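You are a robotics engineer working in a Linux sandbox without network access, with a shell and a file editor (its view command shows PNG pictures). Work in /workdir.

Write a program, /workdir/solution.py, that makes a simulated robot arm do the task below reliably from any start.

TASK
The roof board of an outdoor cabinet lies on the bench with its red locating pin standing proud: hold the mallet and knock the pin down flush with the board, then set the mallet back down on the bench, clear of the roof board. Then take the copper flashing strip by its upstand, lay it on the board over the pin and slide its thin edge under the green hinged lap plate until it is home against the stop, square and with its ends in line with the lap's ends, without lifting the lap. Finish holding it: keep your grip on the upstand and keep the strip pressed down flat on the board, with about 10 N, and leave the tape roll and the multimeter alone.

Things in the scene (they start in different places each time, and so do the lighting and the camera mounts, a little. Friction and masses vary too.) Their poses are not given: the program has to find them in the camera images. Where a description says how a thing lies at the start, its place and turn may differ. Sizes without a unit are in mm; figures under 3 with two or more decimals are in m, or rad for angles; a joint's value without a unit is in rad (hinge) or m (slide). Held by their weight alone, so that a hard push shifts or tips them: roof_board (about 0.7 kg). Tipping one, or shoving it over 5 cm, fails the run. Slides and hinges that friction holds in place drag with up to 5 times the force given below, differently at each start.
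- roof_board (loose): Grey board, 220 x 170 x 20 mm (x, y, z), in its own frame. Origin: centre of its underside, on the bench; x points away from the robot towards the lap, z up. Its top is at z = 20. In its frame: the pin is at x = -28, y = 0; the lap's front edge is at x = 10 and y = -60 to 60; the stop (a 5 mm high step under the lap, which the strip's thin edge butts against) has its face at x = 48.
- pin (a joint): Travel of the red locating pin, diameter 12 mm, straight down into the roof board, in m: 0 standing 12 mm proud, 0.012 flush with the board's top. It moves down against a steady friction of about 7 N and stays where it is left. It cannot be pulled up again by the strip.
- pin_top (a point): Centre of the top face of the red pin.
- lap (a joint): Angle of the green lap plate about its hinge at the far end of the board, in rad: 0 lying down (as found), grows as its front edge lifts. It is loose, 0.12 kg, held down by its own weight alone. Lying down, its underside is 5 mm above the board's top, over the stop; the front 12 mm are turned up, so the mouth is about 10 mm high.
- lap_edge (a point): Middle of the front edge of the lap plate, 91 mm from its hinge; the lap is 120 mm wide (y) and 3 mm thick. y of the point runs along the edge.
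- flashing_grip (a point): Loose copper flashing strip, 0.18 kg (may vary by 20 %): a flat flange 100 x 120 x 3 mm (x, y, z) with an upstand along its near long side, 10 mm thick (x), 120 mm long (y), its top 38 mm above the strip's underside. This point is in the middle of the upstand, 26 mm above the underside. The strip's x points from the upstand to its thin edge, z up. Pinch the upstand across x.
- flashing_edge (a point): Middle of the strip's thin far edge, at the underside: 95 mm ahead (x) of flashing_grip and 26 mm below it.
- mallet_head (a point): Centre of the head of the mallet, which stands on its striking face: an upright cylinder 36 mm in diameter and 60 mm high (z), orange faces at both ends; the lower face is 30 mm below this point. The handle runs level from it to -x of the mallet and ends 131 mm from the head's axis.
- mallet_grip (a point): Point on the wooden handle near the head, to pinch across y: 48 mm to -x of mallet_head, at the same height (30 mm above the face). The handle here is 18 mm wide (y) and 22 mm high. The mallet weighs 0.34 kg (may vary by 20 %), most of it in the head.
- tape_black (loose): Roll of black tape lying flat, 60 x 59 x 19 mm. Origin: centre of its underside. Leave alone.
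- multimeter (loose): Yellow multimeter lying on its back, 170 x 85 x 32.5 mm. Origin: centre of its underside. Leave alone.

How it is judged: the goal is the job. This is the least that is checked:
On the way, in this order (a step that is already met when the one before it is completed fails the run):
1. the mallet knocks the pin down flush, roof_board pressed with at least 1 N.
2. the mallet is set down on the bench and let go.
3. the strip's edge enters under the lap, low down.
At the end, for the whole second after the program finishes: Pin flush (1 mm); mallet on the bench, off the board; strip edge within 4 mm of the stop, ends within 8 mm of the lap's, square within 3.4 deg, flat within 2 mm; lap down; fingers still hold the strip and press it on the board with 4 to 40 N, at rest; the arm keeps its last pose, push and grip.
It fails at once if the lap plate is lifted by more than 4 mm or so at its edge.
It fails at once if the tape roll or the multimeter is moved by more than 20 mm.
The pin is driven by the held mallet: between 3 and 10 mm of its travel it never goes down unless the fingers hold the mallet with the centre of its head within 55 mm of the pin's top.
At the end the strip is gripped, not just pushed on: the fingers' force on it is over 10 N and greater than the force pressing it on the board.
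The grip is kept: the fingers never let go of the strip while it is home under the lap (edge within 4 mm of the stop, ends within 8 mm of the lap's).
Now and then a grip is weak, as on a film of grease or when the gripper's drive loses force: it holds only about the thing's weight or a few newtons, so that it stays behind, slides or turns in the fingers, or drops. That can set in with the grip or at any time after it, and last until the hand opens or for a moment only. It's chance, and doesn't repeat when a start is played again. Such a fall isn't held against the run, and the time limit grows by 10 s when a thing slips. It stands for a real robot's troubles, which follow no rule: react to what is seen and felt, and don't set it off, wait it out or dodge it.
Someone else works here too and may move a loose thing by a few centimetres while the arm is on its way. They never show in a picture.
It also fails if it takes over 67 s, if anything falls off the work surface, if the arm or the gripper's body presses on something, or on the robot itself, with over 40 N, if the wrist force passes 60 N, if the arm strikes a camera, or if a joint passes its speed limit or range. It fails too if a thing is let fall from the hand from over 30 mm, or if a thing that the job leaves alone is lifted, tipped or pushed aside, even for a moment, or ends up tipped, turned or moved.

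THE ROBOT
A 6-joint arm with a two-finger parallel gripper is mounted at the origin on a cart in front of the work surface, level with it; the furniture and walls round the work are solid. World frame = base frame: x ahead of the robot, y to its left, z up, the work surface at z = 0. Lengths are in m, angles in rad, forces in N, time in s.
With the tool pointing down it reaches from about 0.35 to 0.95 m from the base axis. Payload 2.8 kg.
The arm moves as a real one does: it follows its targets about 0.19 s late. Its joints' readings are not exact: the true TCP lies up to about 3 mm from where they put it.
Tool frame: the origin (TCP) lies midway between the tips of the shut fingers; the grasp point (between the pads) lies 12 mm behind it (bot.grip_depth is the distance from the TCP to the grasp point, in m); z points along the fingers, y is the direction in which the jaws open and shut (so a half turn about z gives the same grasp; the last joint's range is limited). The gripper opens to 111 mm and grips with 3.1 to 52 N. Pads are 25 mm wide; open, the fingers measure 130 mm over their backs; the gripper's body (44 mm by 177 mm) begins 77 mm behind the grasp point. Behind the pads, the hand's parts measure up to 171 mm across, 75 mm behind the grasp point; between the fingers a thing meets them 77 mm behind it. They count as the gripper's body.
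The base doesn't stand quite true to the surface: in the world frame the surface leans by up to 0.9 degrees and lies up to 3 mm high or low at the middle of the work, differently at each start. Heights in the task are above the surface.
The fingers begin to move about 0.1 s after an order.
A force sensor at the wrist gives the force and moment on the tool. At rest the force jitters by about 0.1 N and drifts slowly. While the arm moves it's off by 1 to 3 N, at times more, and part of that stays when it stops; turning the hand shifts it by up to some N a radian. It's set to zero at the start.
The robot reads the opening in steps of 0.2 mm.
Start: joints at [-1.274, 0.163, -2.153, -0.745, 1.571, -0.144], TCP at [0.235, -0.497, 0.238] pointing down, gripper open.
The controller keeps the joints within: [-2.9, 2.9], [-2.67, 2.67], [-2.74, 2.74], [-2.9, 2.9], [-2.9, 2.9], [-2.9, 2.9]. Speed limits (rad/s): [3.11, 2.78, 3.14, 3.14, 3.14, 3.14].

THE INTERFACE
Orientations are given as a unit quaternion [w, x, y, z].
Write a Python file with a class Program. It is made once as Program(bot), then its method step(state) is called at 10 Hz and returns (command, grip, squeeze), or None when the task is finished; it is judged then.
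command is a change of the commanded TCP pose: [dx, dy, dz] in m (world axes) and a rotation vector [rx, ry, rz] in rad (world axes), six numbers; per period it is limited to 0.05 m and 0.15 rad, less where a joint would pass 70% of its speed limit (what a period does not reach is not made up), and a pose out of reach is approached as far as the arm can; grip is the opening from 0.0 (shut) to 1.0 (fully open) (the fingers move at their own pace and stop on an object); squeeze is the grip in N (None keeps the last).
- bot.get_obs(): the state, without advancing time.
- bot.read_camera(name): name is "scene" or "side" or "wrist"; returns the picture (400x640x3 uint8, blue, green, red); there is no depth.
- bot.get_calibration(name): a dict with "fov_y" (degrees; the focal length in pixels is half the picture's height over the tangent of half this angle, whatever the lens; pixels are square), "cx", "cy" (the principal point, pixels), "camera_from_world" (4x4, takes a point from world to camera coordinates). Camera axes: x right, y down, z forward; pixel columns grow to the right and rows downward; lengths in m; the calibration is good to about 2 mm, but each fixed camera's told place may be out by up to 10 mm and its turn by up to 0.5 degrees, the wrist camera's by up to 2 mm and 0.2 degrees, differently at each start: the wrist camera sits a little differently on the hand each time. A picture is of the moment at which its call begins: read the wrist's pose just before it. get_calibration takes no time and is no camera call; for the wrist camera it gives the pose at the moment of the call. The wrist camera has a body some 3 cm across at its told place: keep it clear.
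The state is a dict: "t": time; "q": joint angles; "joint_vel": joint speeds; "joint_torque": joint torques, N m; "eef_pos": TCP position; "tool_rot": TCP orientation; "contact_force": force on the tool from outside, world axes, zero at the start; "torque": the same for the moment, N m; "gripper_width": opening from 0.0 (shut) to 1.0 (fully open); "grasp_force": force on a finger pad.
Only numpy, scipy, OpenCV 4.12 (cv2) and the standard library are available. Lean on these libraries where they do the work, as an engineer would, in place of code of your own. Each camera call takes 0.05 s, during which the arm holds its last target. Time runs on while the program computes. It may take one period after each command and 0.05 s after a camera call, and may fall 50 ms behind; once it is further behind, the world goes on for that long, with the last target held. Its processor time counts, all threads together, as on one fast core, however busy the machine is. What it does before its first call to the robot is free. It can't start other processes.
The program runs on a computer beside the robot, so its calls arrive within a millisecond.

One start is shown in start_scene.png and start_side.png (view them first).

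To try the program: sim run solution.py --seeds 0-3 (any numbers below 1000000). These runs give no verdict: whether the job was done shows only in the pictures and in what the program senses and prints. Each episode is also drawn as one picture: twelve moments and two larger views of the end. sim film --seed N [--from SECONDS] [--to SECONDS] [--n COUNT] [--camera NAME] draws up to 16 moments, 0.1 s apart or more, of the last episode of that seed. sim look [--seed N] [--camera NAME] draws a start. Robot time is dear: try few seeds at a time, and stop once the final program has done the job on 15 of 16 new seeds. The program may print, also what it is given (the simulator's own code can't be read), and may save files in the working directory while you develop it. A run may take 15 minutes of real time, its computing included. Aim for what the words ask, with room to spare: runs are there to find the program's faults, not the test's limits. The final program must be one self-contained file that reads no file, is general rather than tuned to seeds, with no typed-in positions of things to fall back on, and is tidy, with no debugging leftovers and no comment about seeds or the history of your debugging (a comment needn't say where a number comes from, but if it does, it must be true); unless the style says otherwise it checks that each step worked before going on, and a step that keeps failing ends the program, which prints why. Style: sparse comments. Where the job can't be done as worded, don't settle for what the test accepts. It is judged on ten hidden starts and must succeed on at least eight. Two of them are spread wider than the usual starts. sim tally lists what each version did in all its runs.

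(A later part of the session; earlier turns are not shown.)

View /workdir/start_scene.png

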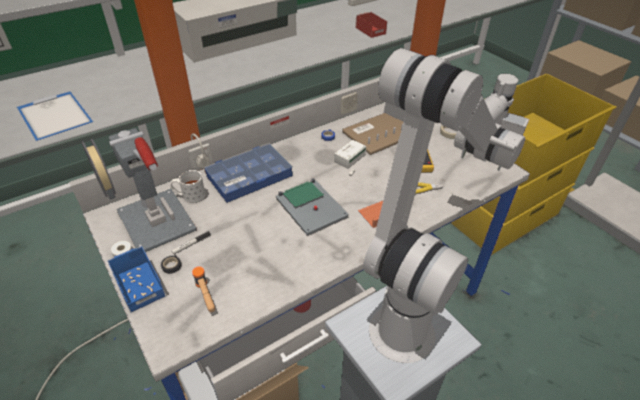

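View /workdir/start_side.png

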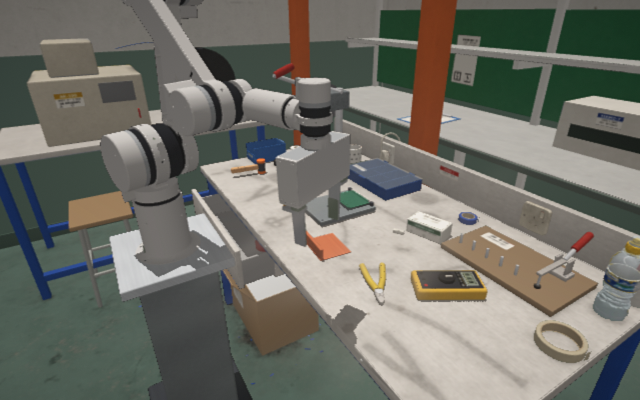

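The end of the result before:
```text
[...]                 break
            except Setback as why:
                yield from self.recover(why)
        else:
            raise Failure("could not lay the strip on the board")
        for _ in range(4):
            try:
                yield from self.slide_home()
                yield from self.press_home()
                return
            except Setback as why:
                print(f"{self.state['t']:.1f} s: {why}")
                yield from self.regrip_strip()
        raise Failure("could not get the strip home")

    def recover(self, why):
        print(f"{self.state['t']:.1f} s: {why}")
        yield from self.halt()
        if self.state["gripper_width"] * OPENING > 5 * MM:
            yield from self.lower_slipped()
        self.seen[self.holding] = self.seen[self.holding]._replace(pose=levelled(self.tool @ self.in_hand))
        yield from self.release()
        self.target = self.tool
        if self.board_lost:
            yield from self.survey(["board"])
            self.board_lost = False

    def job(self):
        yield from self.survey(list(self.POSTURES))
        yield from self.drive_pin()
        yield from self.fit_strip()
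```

```bash
cd /workdir && sed -n 360,545p solution.py; cat dev.py; cat inj.py; sim film --seed 511 --from 31 --to 40 --n 16 --camera wrist
```

View /workdir/pics/film_96_511.png

```text
        return np.array(self.state["contact_force"]) - self.zero[0]

    def tare(self):
        self.zero = np.array(self.state["contact_force"]), np.array(self.state["torque"])

    def tick(self, T):
        command = np.concatenate(between(self.target, T))
        self.target = T
        yield command, self.grip, self.squeeze

    def wait(self, periods):
        for _ in range(periods):
            yield from self.tick(self.target)

    def path(self, goal, speed=0.4):
        start = self.target
        d, r = between(start, goal)
        periods = max(norm(d) * 15.7 / speed, norm(r) * 13, np.sqrt(norm(d) / 0.002), np.sqrt(norm(r) * 50), 1)
        periods = int(np.ceil(periods))
        for u in (1 - np.cos(np.pi * np.arange(1, periods + 1) / periods)) / 2:
            yield within_reach(pose(start[:3, 3] + u * d, Rot.from_rotvec(u * r) * rotation(start)))

    def resistance(self, goal):
        way = goal[:3, 3] - self.state["eef_pos"]
        return -np.dot(self.state["contact_force"], way) / max(norm(way), 2 * MM)

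    def settle(self):
        for _ in range(8):
            if np.abs(self.state["joint_vel"]).max() < 0.03 and near(self.tool, self.target, 5 * MM, 1.5 * DEG):
                return
            yield from self.wait(1)
        # What the controller cut from a command is never made up.
        if not near(self.tool, self.target, 5 * MM, 1.5 * DEG):
            self.target = self.tool

    def move(self, goal, speed=0.4, settle=True, guard=18.0):
        """Move in a straight line; back off and return False on running into something."""
        for T in itertools.chain(self.path(goal, speed), [within_reach(goal)] * 3 * settle):
            yield from self.tick(T)
            if self.resistance(goal) > guard:
                push = np.array(self.state["contact_force"])
                yield from self.tick(shifted(self.tool, push / norm(push) * 4 * MM))
                yield from self.wait(4)
                return False
        if settle:
            yield from self.settle()
        return True

    def touch_down(self, travel, step=0.5 * MM):
        self.tare()
        for _ in range(int(travel / step)):
            yield from self.tick(shifted(self.target, -UP * step))
            if self.force[2] > 1.8:
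                return True
        return False

    def land(self, contact, beyond):
        """Lower the tool to just above where contact is expected, then slowly until it is felt."""
        self.tare()
        yield from self.move(shifted(contact, UP * 2.5 * MM), guard=12.0)
        return self.force[2] > 3 or (yield from self.touch_down(2.5 * MM + beyond))

    def halt(self):
        """Stop about where the arm would coast to, and take up the target afresh from there."""
        d, r = between(self.target, self.tool)
        yield from self.tick(shifted(turned(self.target, r / 2, self.target[:3, 3]), d / 2))
        yield from self.wait(4)
        self.target = self.tool

    def rise(self, z):
        if self.target[2, 3] < z - 5 * MM:
            yield from self.move(shifted(self.target, UP * (z - self.target[2, 3])), settle=False)

    # Seeing

    def look(self):
        state, calibration = self.bot.get_obs(), self.bot.get_calibration("wrist")
        image = self.bot.read_camera("wrist")
        if self.gains is None:
            self.gains = white_balance(image)
        self.view = View(image, calibration, state, self.gains)
        return self.view

    def spot(self, name, view):
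        best = Sighting(None, None, 0.0)
        for seen in view.sightings(self.POSTURES[name], self.seen.get(name)):
            if seen.score > best.score + 0.07 and self.plausible(seen):
                best = seen
            if best.score > 0.86:
                break
        if best.score > 0.6:
            self.seen[name] = best
        return best.score > 0.6

    def plausible(self, seen):
        if seen.model is BOARD or "board" not in self.seen:
            return abs(seen.pose[2, 3]) < 15 * MM
        sunk = self.drop_height(seen.model, seen.pose, -10 * MM)[0] < -16 * MM
        afloat = self.drop_height(seen.model, seen.pose, 10 * MM)[0] > 16 * MM
        return not sunk and not afloat and tilt(seen.pose) < 40 * DEG

    @property
    def board(self):
        return levelled(self.seen["board"].pose)

    def survey(self, names):
        self.grip = 0.0
        yield from self.rise(0.12)
        for bearing in (0.0, 0.45, -0.45):
            vantage = level((0, 0, 0), bearing) @ down((0.45, 0, 0.38), 0) @ pitched(0.15)
            yield from self.move(vantage)
            view = self.look()
            names = [name for name in names if not self.spot(name, view)]
            if not names:
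                return
        raise Failure(f"cannot find the {' or the '.join(names)}")

    def clearance(self, model, T):
        """Horizontal gap between a thing and the board."""
        points = apply(inv(self.board) @ T, np.vstack(model.parts))[:, :2]
        return norm(np.maximum(np.abs(points) - BOARD_HALF, 0), axis=1).min()

    def relief(self, points, margin=0.0):
        """Height above the bench of the board, lap or pin under each point."""
        x, y, _ = apply(inv(self.board), points).T
        board = (np.abs(x) < BOARD_HALF[0] + margin) & (np.abs(y) < BOARD_HALF[1] + margin)
        lap = board & (x > LAP_X - margin) & (np.abs(y) < LAP_HALF + margin)
        pin = np.hypot(x - PIN_X, y) < 6 * MM + margin
        return board * BOARD_TOP + lap * LAP_HEIGHT + pin * self.pin_proud

    def finger_room(self, tool, grip):
        gap = grip * OPENING / MM / 2
        tips = apply(tool, box(np.linspace(-15, 15, 6), (-gap - 10, -gap, gap, gap + 10), (0,)))
        relief = self.relief(tips, 4 * MM)
        return np.min((tips[:, 2] - self.board[2, 3] - relief)[relief > 0], initial=1.0)

    # Holding

    def grasp_pose(self, name):
        model, T, _ = self.seen[name]
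        if model is not STRIP:  # the pads undo a roll of the handle
            T = turned(T, -T[:3, 0] * np.arctan2(T[2, 1], T[2, 2]), apply(T @ model.grasp, self.pads))
        places = [T if tilt(T) > 4 * DEG else levelled(T)]
        leans = [0, 4, -4, 8, -8]
        if model is STRIP:
            places.append(self.board @ level((STOP_X - 5 * MM, 0, BOARD_TOP)) @ level(-EDGE))
            leans += [14, -14, 20, -20, 26, -26]
        grasp = model.grasp
        tool = places[0] @ grasp
        turn = np.arctan2(tool[1, 3], tool[0, 3]) - 0.2 - heading(tool)
        if abs((turn + np.pi) % (2 * np.pi) - np.pi) > WRIST_TURN:
            grasp = grasp @ level((0, 0, 0), np.pi)
        grasps = [turned(grasp, grasp[:3, 1] * lean * DEG, apply(grasp, self.pads)) for lean in leans]
        tool = places[0] @ first_in_reach(grasps, lambda g: min(spare_reach(place @ g) for place in places))
        return shifted(tool, UP * max(4 * MM - self.finger_room(tool, NARROW), 0))

    def close(self, squeeze):
        self.grip, self.squeeze = 0.0, squeeze
        for _ in range(10):
            yield from self.wait(1)
            if self.state["grasp_force"] > 0.8 * squeeze:
                break
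        yield from self.wait(1)

    def pick(self, name):
        for attempt in range(6):
            self.grip = WIDE
            grasp = self.grasp_pose(name)
            hover = shifted(grasp, UP * 0.075)
            yield from self.rise(hover[2, 3])
            yield from self.move(hover)
            if not self.spot(name, self.look()):
                yield from self.survey([name])
                continue
            if not near(self.grasp_pose(name), grasp, 12 * MM, 20 * DEG):
                continue
            grasp = self.grasp_pose(name)
            room = self.finger_room(grasp, WIDE)
            if room < 4 * MM:
                self.grip = NARROW
            if not (yield from self.move(grasp, speed=0.4 if room > 0.05 else 0.1, guard=10.0)):
                continue
            found = self.spot(name, self.look())
            offset, turn = between(self.tool, self.grasp_pose(name))
            if not found or norm(offset * (1, 1, 0.5)) > 7 * MM or norm(turn) > (7 + 3 * attempt) * DEG:
                continue

import pickle, os, sys
np.set_printoptions(precision=2,suppress=True,linewidth=200)
Base=Program
def stack(g):
    n=[]
    while g is not None and hasattr(g,'gi_code'):
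        n.append(g.gi_code.co_name); g=g.gi_yieldfrom
    return '/'.join(x for x in n[1:] if x not in('tick','wait'))
class Program(Base):
    def __init__(s,bot):
        super().__init__(bot)
        s.tag='d/r%04d'%int(abs(bot.get_calibration('scene')['camera_from_world'][0][3])*1e6%10000);print(s.tag)
        os.makedirs(s.tag,exist_ok=True)
        for f in os.listdir(s.tag): os.remove(s.tag+'/'+f)
        s.log=open(s.tag+'/log.txt','w',buffering=1);s.extra=0;s.raw=open(s.tag+'/raw.bin','wb');s.pics=[]
    def L(s,*a): print(*a,file=s.log)
    def look(s):
        st,c=s.bot.get_obs(),s.bot.get_calibration('wrist');im=s.bot.read_camera('wrist')
        if s.gains is None: s.gains=white_balance(im)
        s.pics.append(1);pickle.dump((im,c,st,s.gains),open('%s/%05.2f.pk'%(s.tag,st['t']),'wb'))
        s.view=View(im,c,st,s.gains);return s.view
    def P(s,T): return '%s %s'%(T[:3,3]*1e3,rotation(T).as_euler('xyz',True))
    def spot(s,name,view):
        r=super().spot(name,view)
        s.L('   SPOT',name,r,*((round(s.seen[name].score,2),s.P(s.seen[name].pose),'TOPPLED' if s.seen[name].model is TOPPLED else '') if r else ()));return r
    def check_grip(s,view,*a,**k):
        m=s.seen[s.holding].model;e=view.tool@s.in_hand
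        try: r=super().check_grip(view,*a,**k)
        except Setback:
            q=view.track(m,e,FREE);s.L('   LOST',round(q.score,2),s.P(inv(e)@q.pose));raise
        s.L('   HELD',round(s.seen[s.holding].score,2),s.P(inv(e)@r),'world',s.P(r));return r
    def sight_edge(s):
        e=super().sight_edge();s.L('   EDGE',s.P(e),round(s.seen['board'].score,2));s.edge=e;return e
    def inspect_pin(s):
        h=yield from super().inspect_pin();print('pin seen %.2f at %.1f'%(h*1e3,s.state['t']));return h
    def knock(s):
        yield from super().knock();print('knocked t %.1f flush-vision %.1f force %.1f proud %.2f'%(s.state['t'],(s.flush_z-s.board[2,3]-.02)*1e3,s.force[2],((s.tool@s.in_hand)[2,3]-s.flush_z)*1e3))
    def step(s,st):
        if st["t"]>globals().get("STOP_AT",99): return None
        r=None if s.extra else super().step(st)
        s.state=st
        pickle.dump((st,s.target,stack(s.script),s.force),s.raw);s.raw.flush()
        s.L('%.2f'%st['t'],stack(s.script),'cmd',s.target[:3,3]*1e3,'err',(st['eef_pos']-s.target[:3,3])*1e3,'F',s.force,'M',st['torque']-s.zero[1],'g %.0f %.1f'%(st['grasp_force'],st['gripper_width']*111),
            *(('proud %.2f'%(s.pin_proud*1e3),) if 'knock' in stack(s.script) else ()),*(('cop',s.centre_of_pressure()[:2]*1e3,'rp',rotation(s.target@s.in_hand).as_euler('xyz',True)[:2],rotation(s.tool@s.in_hand).as_euler('xyz',True)[:2]) if s.holding=='strip' and 'carry' not in stack(s.script) else ()))
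        if r is None:
            s.extra+=1
            if s.extra==1: s.f0=s.force;print('end t %.1f'%st['t'])
            if s.extra<=11: return np.zeros(6),s.grip,None
            if s.holding=='strip':
                try: e=s.sight_edge();print('edge',s.P(e),'F',s.f0,'->',s.force,'cop',s.centre_of_pressure()[:2]*1e3,'grasp %.0f'%st['grasp_force'])
                except Setback as w: print('AFTER END',w)
        return r

Logged=Program
if 'INJECT' in globals():
  class Program(Logged):
    """INJECT = {tag: [(stack substring, delay, duration, squeeze, fake the pad force)]}"""
    def step(s,st):
        if not hasattr(s,'plan'): s.plan=list(INJECT.get(s.tag[2:],[]));s.t0=None;s.weak=None
        if s.weak and s.weak[4] and st['grasp_force']>.5: st=dict(st,grasp_force=s.squeeze)
        r=super().step(st)
        if r is None: return r
        k=stack(s.script)
        if s.plan and not s.weak and s.t0 is None and s.plan[0][0] in k: s.t0=st['t']+s.plan[0][1]
        if s.t0 is not None and not s.weak and st['t']>=s.t0: s.weak=s.plan.pop(0);print('INJECT %.1f'%st['t'],s.weak)
        if s.weak and (st['t']>s.t0+s.weak[2] or r[1]>.05): s.weak=s.t0=None
        return (r[0],r[1],s.weak[3]) if s.weak else r
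INJECT={'r3179':[('bring_to_board/carry',.9,99,12,False),('lay_strip/bring_to_board/carry',.6,99,10,False)],
'r9211':[('knock/knock/land/touch_down',2.4,99,5,True)]}
picture: /workdir/pics/part_1_511.png
```

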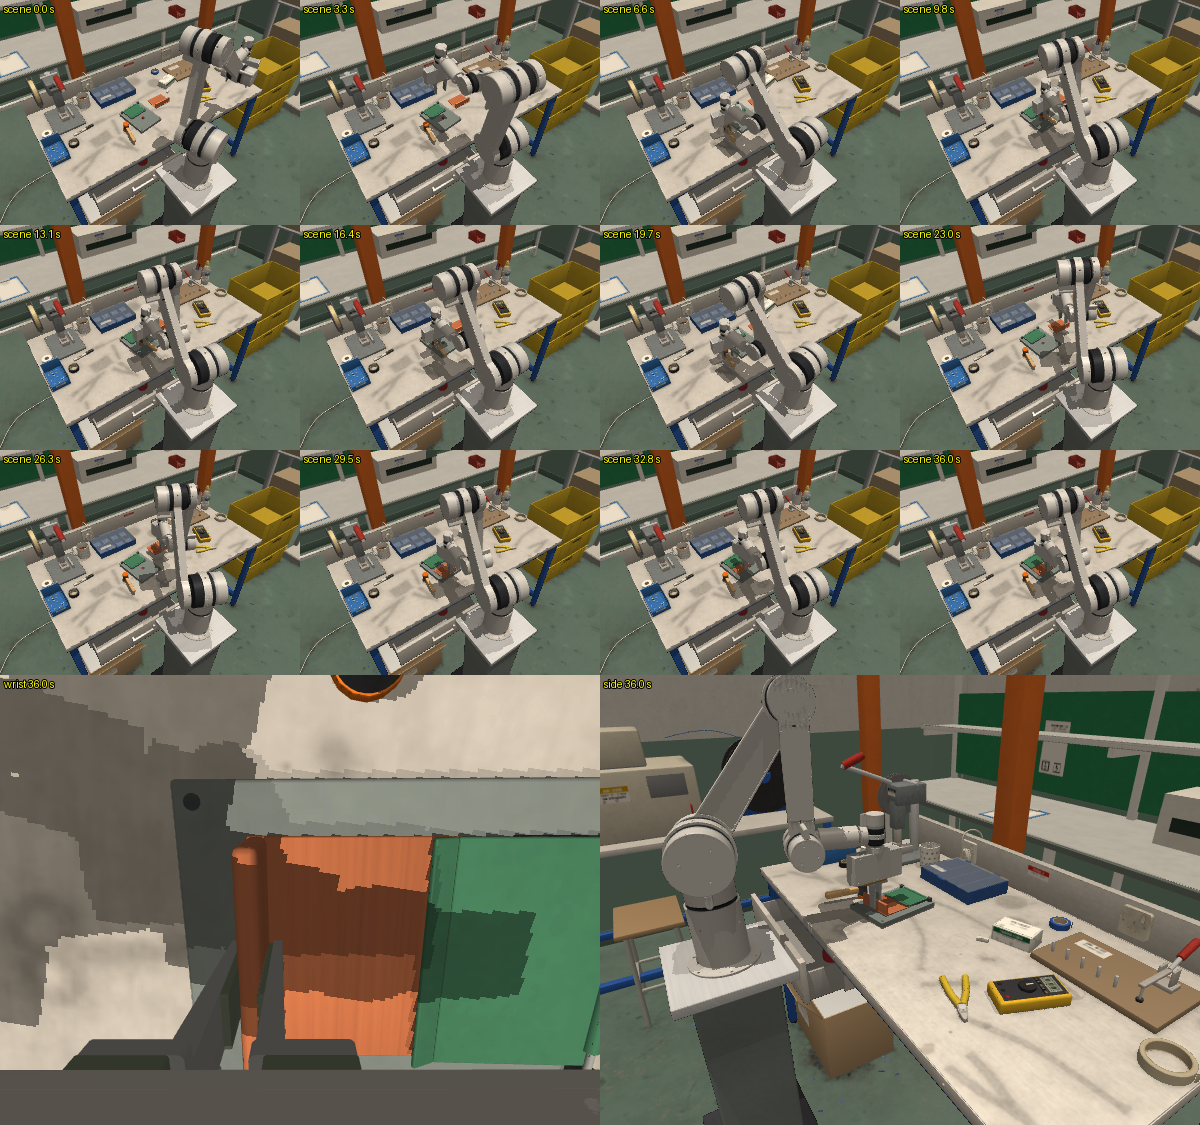

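```bash
cd /workdir && sim film --seed 511 --from 33.2 --to 36 --n 16 --camera wrist; grep -n "^FIRM\|^LIGHT\|YIELDING\b.*=\|^WIDE\|NARROW.*=" solution.py | head; grep -l "regrip_strip" d/*/log.txt
```

```text
picture: /workdir/pics/part_2_511.png
16:WIDE, NARROW = 0.45, 0.31  # openings for a grasp in the clear and beside an obstacle
17:FIRM = 52.0
18:YIELDING, LIGHT = 26.0, 17.0  # light enough for the board to pry the pressed strip flat between the pads
d/r5559/log.txt
d/r8829/log.txt
```

View /workdir/pics/part_2_511.png

```bash
cd /workdir && for f in d/r5559 d/r8829; do grep -B6 -A3 "regrip_strip" $f/log.txt | sed -E 's/M \[[^]]*\]//; s/rp .*//' | cut -c1-190 | head -70; echo; done
```

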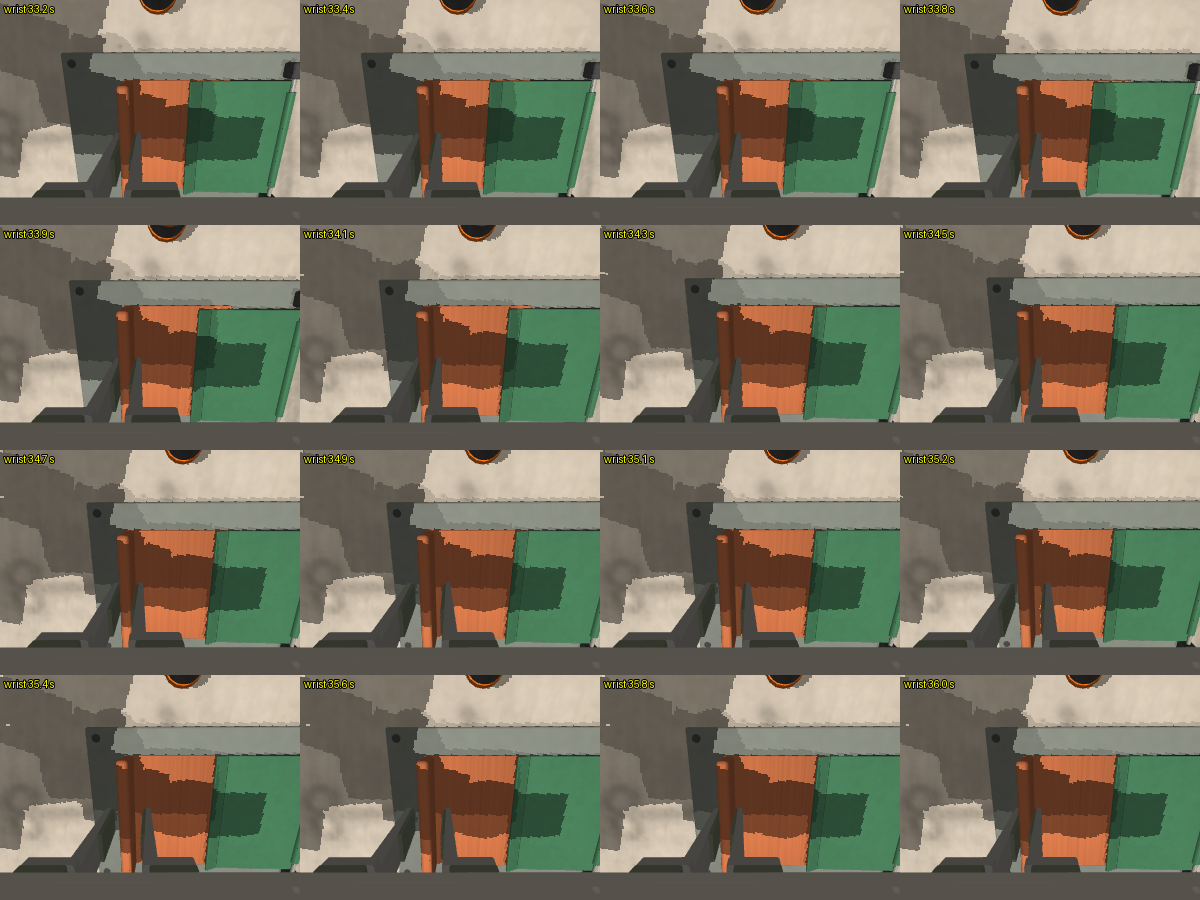

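```text
42.01 fit_strip/press_home/lower_heel/nudge cmd [543.57 -41.23  27.01] err [ 0.19 -0.53  1.01] F [-0.7   0.14  3.36]  g 17 10.2 cop [95.   -6.89] 
42.11 fit_strip/press_home/lower_heel/nudge cmd [543.57 -41.23  26.89] err [ 0.15 -0.55  0.99] F [-0.92  0.21  3.68]  g 17 10.2 cop [95.   -3.64] 
42.21 fit_strip/press_home/lower_heel/nudge cmd [543.57 -41.23  26.77] err [ 0.12 -0.54  0.97] F [-0.65  0.27  3.74]  g 17 10.2 cop [ 95.   -13.65] 
42.31 fit_strip/press_home/lower_heel/nudge cmd [543.57 -41.23  26.65] err [ 0.16 -0.53  0.99] F [-0.2   0.11  3.52]  g 17 10.2 cop [95.   -4.19] 
42.41 fit_strip/press_home/lower_heel/nudge cmd [543.57 -41.23  26.53] err [ 0.13 -0.5   0.98] F [-0.36 -0.07  3.46]  g 17 10.2 cop [95.    2.67] 
42.51 fit_strip/press_home/lower_heel/nudge cmd [543.57 -41.23  26.41] err [ 0.12 -0.52  0.97] F [ 0.22 -0.17  3.62]  g 17 10.2 cop [95.    7.12] 
42.61 fit_strip/regrip_strip/move cmd [542.48 -41.11  26.45] err [ 1.2  -0.63  0.81] F [ 0.05 -0.26  3.32]  g 17 10.2 cop [95.   18.13] 
42.71 fit_strip/regrip_strip/move cmd [539.42 -40.79  26.58] err [ 4.23 -0.97  0.58] F [-0.6   0.15  3.86]  g 17 10.2 cop [95.   -7.22] 
42.81 fit_strip/regrip_strip/move cmd [534.99 -40.32  26.75] err [ 8.9  -1.48  0.6 ] F [-0.72  0.43  3.53]  g 17 10.2 cop [ 93.9  -20.21] 
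42.91 fit_strip/regrip_strip/move cmd [530.08 -39.8   26.95] err [14.7  -2.21  1.29] F [0.5  0.27 3.34]  g 17 9.9 cop [ 74.56 -19.62] 
43.01 fit_strip/regrip_strip/move cmd [525.66 -39.33  27.13] err [15.26 -1.78  0.15] F [0.13 0.33 2.94]  g 18 10.2 cop [ 95.   -30.86] 
43.11 fit_strip/regrip_strip/move cmd [522.6  -39.01  27.25] err [12.16 -0.66 -1.63] F [1.02 0.67 5.47]  g 19 10.6 cop [ 95.   -39.32] 
43.21 fit_strip/regrip_strip/move cmd [521.51 -38.89  27.3 ] err [ 7.99  0.45 -1.89] F [ 0.36 -0.25  5.65]  g 19 10.6 cop [95.   -2.32] 
43.31 fit_strip/regrip_strip/move cmd [521.51 -38.89  27.3 ] err [ 3.97  0.78 -0.96] F [0.38 0.02 5.26]  g 18 10.4 cop [95.    3.84] 
43.41 fit_strip/regrip_strip/move cmd [521.51 -38.89  27.3 ] err [ 1.53  0.28 -0.1 ] F [-0.06  0.03  3.17]  g 17 10.2 cop [95.   13.14] 
43.51 fit_strip/regrip_strip/move cmd [521.51 -38.89  27.3 ] err [ 0.43 -0.19  0.2 ] F [-0.05  0.65  3.32]  g 17 10.2 cop [ 95. -24.] 
43.61 fit_strip/regrip_strip cmd [521.51 -38.89  27.3 ] err [ 0.07 -0.45  0.22] F [-0.16  0.52  2.84]  g 17 10.2 cop [95.   -6.41] 
43.71 fit_strip/regrip_strip cmd [521.51 -38.89  27.3 ] err [-0.02 -0.57  0.29] F [-0.13  0.34  2.92]  g 17 10.2 cop [95.   14.37] 
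43.81 fit_strip/regrip_strip cmd [521.51 -38.89  27.3 ] err [-0.27 -0.63  0.21] F [-0.34 -0.04  1.67]  g 0 17.7 cop [40.89 13.7 ] 
43.91 fit_strip/regrip_strip cmd [521.51 -38.89  27.3 ] err [-0.23 -0.45  0.28] F [-0.64  0.65  1.79]  g 0 26.1 cop [ 95. -60.] 
44.01 fit_strip/regrip_strip/move cmd [521.31 -39.34  29.97] err [ 0.    0.   -2.34] F [-0.58  0.31  1.55]  g 0 27.6 cop [ 84.11 -31.81] 
44.11 fit_strip/regrip_strip/move cmd [521.31 -39.34  32.31] err [ 0.09 -0.05 -4.49] F [-0.7   0.66  1.74]  g 0 27.6 cop [ 90.66 -60.  ] 
44.21 fit_strip/regrip_strip/move cmd [521.31 -39.34  32.31] err [ 0.87 -0.26 -2.96] F [-0.67 -0.44  1.46]  g 0 27.9 cop [74.7 59. ] 
44.31 fit_strip/regrip_strip/move cmd [521.31 -39.34  32.31] err [ 2.54 -0.44  0.31] F [-0.35  0.18  2.12]  g 0 27.9 cop [66.9  -1.48] 
44.41 fit_strip/regrip_strip/move cmd [521.31 -39.34  32.31] err [ 2.43 -0.42  1.74] F [0.03 0.27 1.26]  g 0 27.9 cop [ 26.48 -22.08] 
44.51 fit_strip/regrip_strip/close cmd [521.31 -39.34  32.31] err [ 1.26 -0.16  1.36] F [-0.25  0.21  1.05]  g 0 27.9 cop [ 35.74 -20.2 ] 
44.61 fit_strip/regrip_strip/close cmd [521.31 -39.34  32.31] err [ 0.77 -0.03  0.99] F [-0.44  0.04  1.54]  g 0 27.9 cop [54.32  3.75] 
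44.71 fit_strip/regrip_strip/close cmd [521.31 -39.34  32.31] err [ 0.58 -0.02  0.79] F [-0.33  0.13  1.34]  g 0 20.1 cop [36.42 -3.11] 
44.81 fit_strip/regrip_strip/close cmd [521.31 -39.34  32.31] err [0.59 0.02 0.81] F [-0.3   0.4   5.57]  g 26 10.4 cop [ 93.25 -13.49] 
44.91 fit_strip/regrip_strip/ease_up/nudge cmd [521.31 -39.34  32.56] err [0.56 0.06 0.5 ] F [0.01 0.2  5.9 ]  g 26 10.4 cop [82.87 -6.77] 
45.01 fit_strip/regrip_strip/ease_up/nudge cmd [521.31 -39.34  32.81] err [0.57 0.01 0.26] F [-0.05  0.26  5.82]  g 26 10.4 cop [88.25 -6.92] 
45.11 fit_strip/regrip_strip/ease_up/nudge cmd [521.31 -39.34  33.06] err [ 0.53  0.03 -0.01] F [0.26 0.11 5.71]  g 26 10.4 cop [78.44 -3.19] 
45.21 fit_strip/regrip_strip/ease_up/nudge cmd [521.31 -39.34  33.31] err [ 0.53  0.01 -0.28] F [ 1.36 -0.05  7.67]  g 26 10.4 cop [58.21 -2.63] 
45.31 fit_strip/regrip_strip/ease_up/nudge cmd [521.31 -39.34  33.56] err [ 0.44  0.05 -0.61] F [ 1.52 -0.08  8.97]  g 26 10.4 cop [56.52 -2.67] 
45.41 fit_strip/regrip_strip/ease_up/nudge cmd [521.31 -39.34  33.81] err [ 0.34  0.08 -0.78] F [ 1.   -0.23  7.65]  g 26 10.4 cop [67.07 -0.64] 
45.51 fit_strip/regrip_strip/ease_up/nudge cmd [521.31 -39.34  34.06] err [ 0.07  0.14 -0.96] F [0.51 0.07 4.26]  g 26 10.4 cop [ 95.   -15.23] 
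45.61 fit_strip/regrip_strip/ease_up/nudge cmd [521.31 -39.34  34.31] err [ 0.02  0.14 -1.  ] F [0.14 0.16 3.92]  g 26 10.4 cop [ 95.  -18.7] 
45.71 fit_strip/regrip_strip/ease_up/nudge cmd [521.31 -39.34  34.56] err [ 0.07  0.14 -0.88] F [-0.14  0.46  3.59]  g 26 10.4 cop [ 95.   -31.55] 
45.81 fit_strip/regrip_strip/ease_up/nudge cmd [521.31 -39.34  34.12] err [0.18 0.13 0.  ] F [-0.02 -0.01  2.98]  g 26 10.2 cop [95.   -4.76] 
   EDGE [23.27 -1.39 15.93] [0.22 2.02 0.02] 0.96
45.91 fit_strip/slide_home/advance/nudge cmd [523.93 -38.47  34.05] err [-2.4  -0.76  0.37] F [-0.13  0.14  2.64]  g 25 10.2 cop [95.   -1.84] 
46.06 fit_strip/slide_home/advance/nudge cmd [526.56 -37.61  34.05] err [-5.   -1.62  0.47] F [-0.45  0.36  2.51]  g 25 10.2 cop [ 95.   -18.38] 

53.58 fit_strip/press_home/lower_heel cmd [522.49 -49.37  31.19] err [ 0.47 -0.19  0.09] F [-6.26  1.96  8.74]  g 26 9.9 cop [74.71 -0.94] 
53.68 fit_strip/press_home/lower_heel cmd [522.49 -49.37  31.19] err [ 0.45 -0.17  0.05] F [-3.08  1.64  4.98]  g 17 10.2 cop [ 60.17 -27.36] 
53.78 fit_strip/press_home/lower_heel/nudge cmd [522.49 -49.37  30.97] err [ 0.48 -0.18  0.31] F [-2.92  1.55  5.01]  g 17 10.2 cop [ 56.66 -24.37] 
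53.88 fit_strip/press_home/lower_heel/nudge cmd [522.49 -49.37  30.75] err [ 0.45 -0.18  0.5 ] F [-3.05  1.4   5.16]  g 17 10.2 cop [ 56.35 -16.2 ] 
53.98 fit_strip/press_home/lower_heel/nudge cmd [522.49 -49.37  30.53] err [ 0.46 -0.13  0.73] F [-3.06  1.34  5.18]  g 17 10.2 cop [ 58.99 -13.5 ] 
54.08 fit_strip/press_home/lower_heel/nudge cmd [522.49 -49.37  30.31] err [ 0.47 -0.18  0.96] F [-2.91  1.41  5.26]  g 17 10.2 cop [ 50.38 -13.6 ] 
54.18 fit_strip/regrip_strip/move cmd [521.6  -49.29  30.34] err [ 1.31 -0.26  0.8 ] F [-1.61  1.27  2.03]  g 3 10.2 cop [ 18.55 -60.  ] 
54.28 fit_strip/regrip_strip/move cmd [519.09 -49.07  30.43] err [ 3.81 -0.47  0.31] F [-5.48  2.43  2.88]  g 3 10.4 cop [ 24.31 -58.54] 
54.38 fit_strip/regrip_strip/move cmd [515.34 -48.74  30.56] err [ 7.49 -0.76  0.05] F [-2.83  1.59  1.79]  g 3 10.4 cop [ 11.92 -60.  ] 
54.48 fit_strip/regrip_strip/move cmd [510.91 -48.35  30.72] err [11.14 -0.99  0.21] F [1.09 0.26 1.62]  g 3 10.2 cop [ -5.   -25.09] 
54.58 fit_strip/regrip_strip/move cmd [506.48 -47.96  30.88] err [11.83 -0.44 -0.88] F [2.22 0.7  0.34]  g 3 10.4 cop [ -5. -60.] 
54.68 fit_strip/regrip_strip/move cmd [502.72 -47.62  31.02] err [11.59  0.36 -1.55] F [ 2.57 -0.41  8.63]  g 3 10.6 cop [-2.15 -7.09] 
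54.78 fit_strip/regrip_strip/move cmd [500.21 -47.4   31.1 ] err [ 9.91  1.21 -1.91] F [ 2.51 -0.31  9.47]  g 3 10.6 cop [-1.02 -2.74] 
54.88 fit_strip/regrip_strip/move cmd [499.33 -47.32  31.14] err [ 6.62  1.9  -1.87] F [1.91 0.68 6.35]  g 3 10.6 cop [  4.86 -24.71] 
54.98 fit_strip/regrip_strip/move cmd [499.33 -47.32  31.14] err [ 2.83  1.86 -1.82] F [1.57 0.95 4.16]  g 3 10.6 cop [ -5.   -46.45] 
55.08 fit_strip/regrip_strip/move cmd [499.33 -47.32  31.14] err [ 0.33  1.23 -1.49] F [0.79 0.94 1.34]  g 3 10.6 cop [ -2.53 -60.  ] 
55.18 fit_strip/regrip_strip/move cmd [499.33 -47.32  31.14] err [-0.26  0.55 -0.71] F [0.94 0.42 0.97]  g 3 10.4 cop [ -5.   -49.62] 
55.28 fit_strip/regrip_strip cmd [499.33 -47.32  31.14] err [-0.18  0.07 -0.12] F [0.65 0.26 0.52]  g 3 10.2 cop [ -5.   -17.59] 
55.38 fit_strip/regrip_strip cmd [499.33 -47.32  31.14] err [ 0.1  -0.2   0.36] F [1.   0.92 1.67]  g 17 9.9 cop [ -5. -60.] 
55.48 fit_strip/regrip_strip cmd [499.33 -47.32  31.14] err [ 0.09 -0.33  0.45] F [1.03 0.76 2.28]  g 0 17.7 cop [ -5. -60.] 
55.58 fit_strip/regrip_strip cmd [499.33 -47.32  31.14] err [ 0.11 -0.41  0.51] F [0.63 0.38 2.57]  g 0 26.1 cop [ -5.   -34.03] 
55.68 fit_strip/regrip_strip/move cmd [499.39 -47.53  30.01] err [ 0.06 -0.21  1.67] F [0.75 0.58 2.29]  g 0 27.6 cop [ -5.   -59.46] 
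55.78 fit_strip/regrip_strip/move cmd [499.45 -47.74  28.88] err [-0.    0.01  2.8 ] F [0.76 0.69 2.12]  g 0 27.6 cop [ -5. -60.] 
55.88 fit_strip/regrip_strip/move cmd [499.45 -47.74  28.88] err [ 0.47 -0.27  3.26] F [0.95 1.01 2.27]  g 0 27.9 cop [ -5. -60.] 
55.98 fit_strip/regrip_strip/move cmd [499.45 -47.74  28.88] err [ 1.1  -0.51  3.81] F [0.5  0.57 2.61]  g 0 27.9 cop [ -5.   -42.33] 
56.08 fit_strip/regrip_strip/move cmd [499.45 -47.74  28.88] err [ 1.36 -0.75  4.  ] F [0.72 0.85 2.7 ]  g 0 27.9 cop [ -5. -60.] 
56.18 fit_strip/regrip_strip/close cmd [499.45 -47.74  28.88] err [ 0.86 -0.71  2.95] F [0.21 0.45 2.36]  g 0 27.9 cop [ -1.29 -44.32] 
56.28 fit_strip/regrip_strip/close cmd [499.45 -47.74  28.88] err [ 0.22 -0.54  1.64] F [0.72 0.57 2.32]  g 0 27.9 cop [ -5. -60.] 
56.38 fit_strip/regrip_strip/close cmd [499.45 -47.74  28.88] err [-0.1  -0.26  0.89] F [0.81 0.62 2.54]  g 0 20.1 cop [ -5.   -59.22] 
56.48 fit_strip/regrip_strip/close cmd [499.45 -47.74  28.88] err [-0.07 -0.23  0.8 ] F [-0.19  1.14  9.08]  g 26 10.2 cop [ 14.64 -23.25] 
56.58 fit_strip/regrip_strip/ease_up/nudge cmd [499.45 -47.74  29.13] err [ 0.07 -0.31  0.68] F [1.28 0.44 4.33]  g 26 10.2 cop [ 40.16 -20.64] 
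56.68 fit_strip/regrip_strip/ease_up/nudge cmd [499.45 -47.74  29.38] err [ 0.08 -0.3   0.43] F [1.12 0.46 4.33]  g 26 10.2 cop [ 45.21 -22.4 ] 
56.78 fit_strip/regrip_strip/ease_up/nudge cmd [499.45 -47.74  29.63] err [ 0.07 -0.29  0.18] F [1.04 0.76 4.22]  g 26 10.2 cop [ 54.04 -37.09] 
56.88 fit_strip/regrip_strip/ease_up/nudge cmd [499.45 -47.74  29.88] err [ 0.1  -0.34 -0.06] F [0.88 0.67 4.36]  g 26 10.2 cop [ 58.19 -29.39] 
56.98 fit_strip/regrip_strip/ease_up/nudge cmd [499.45 -47.74  30.13] err [ 0.09 -0.3  -0.32] F [1.2  0.47 4.49]  g 26 10.2 cop [ 41.74 -23.29] 
57.08 fit_strip/regrip_strip/ease_up/nudge cmd [499.45 -47.74  30.38] err [ 0.07 -0.32 -0.56] F [1.07 0.45 4.19]  g 26 10.2 cop [ 49.68 -22.75] 
57.18 fit_strip/regrip_strip/ease_up/nudge cmd [499.45 -47.74  30.63] err [ 0.07 -0.3  -0.83] F [1.01 0.71 4.33]  g 26 10.2 cop [ 51.69 -35.47] 
57.28 fit_strip/regrip_strip/ease_up/nudge cmd [499.45 -47.74  30.88] err [ 0.05 -0.28 -1.09] F [1.72 0.4  4.6 ]  g 26 10.2 cop [ 38.03 -21.59] 
57.38 fit_strip/regrip_strip/ease_up/nudge cmd [499.45 -47.74  31.13] err [-0.18 -0.24 -1.48] F [2.72 0.04 8.33]  g 26 10.2 cop [ 28.07 -14.45] 
57.48 fit_strip/regrip_strip/ease_up/nudge cmd [499.45 -47.74  31.38] err [-0.5  -0.16 -1.57] F [1.89 0.24 4.51]  g 26 10.2 cop [ 36.83 -29.82] 
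57.58 fit_strip/regrip_strip/ease_up/nudge cmd [499.45 -47.74  31.63] err [-0.46 -0.16 -1.27] F [1.16 0.12 3.35]  g 26 10.2 cop [ 59.79 -20.77] 
57.68 fit_strip/regrip_strip/ease_up/nudge cmd [499.45 -47.74  31.88] err [-0.38 -0.2  -0.9 ] F [1.12 0.84 2.35]  g 26 9.9 cop [ 23.85 -60.  ] 
57.78 fit_strip/regrip_strip/ease_up/nudge cmd [499.45 -47.74  31.46] err [-0.31 -0.21  0.  ] F [0.75 0.72 2.04]  g 26 9.9 cop [  8.39 -60.  ] 
   EDGE [24.1   0.06 18.75] [0.28 2.14 0.45] 0.94
57.88 fit_strip/slide_home/advance/nudge cmd [501.94 -47.68  31.29] err [-2.64 -0.3   0.59] F [0.8  0.64 1.23]  g 26 9.9 cop [ -5.   -57.51] 
58.03 fit_strip/slide_home/advance/nudge cmd [504.44 -47.74  31.29] err [-5.1  -0.28  0.73] F [0.7  0.57 1.35]  g 26 9.9 cop [ -5.   -57.85]
```

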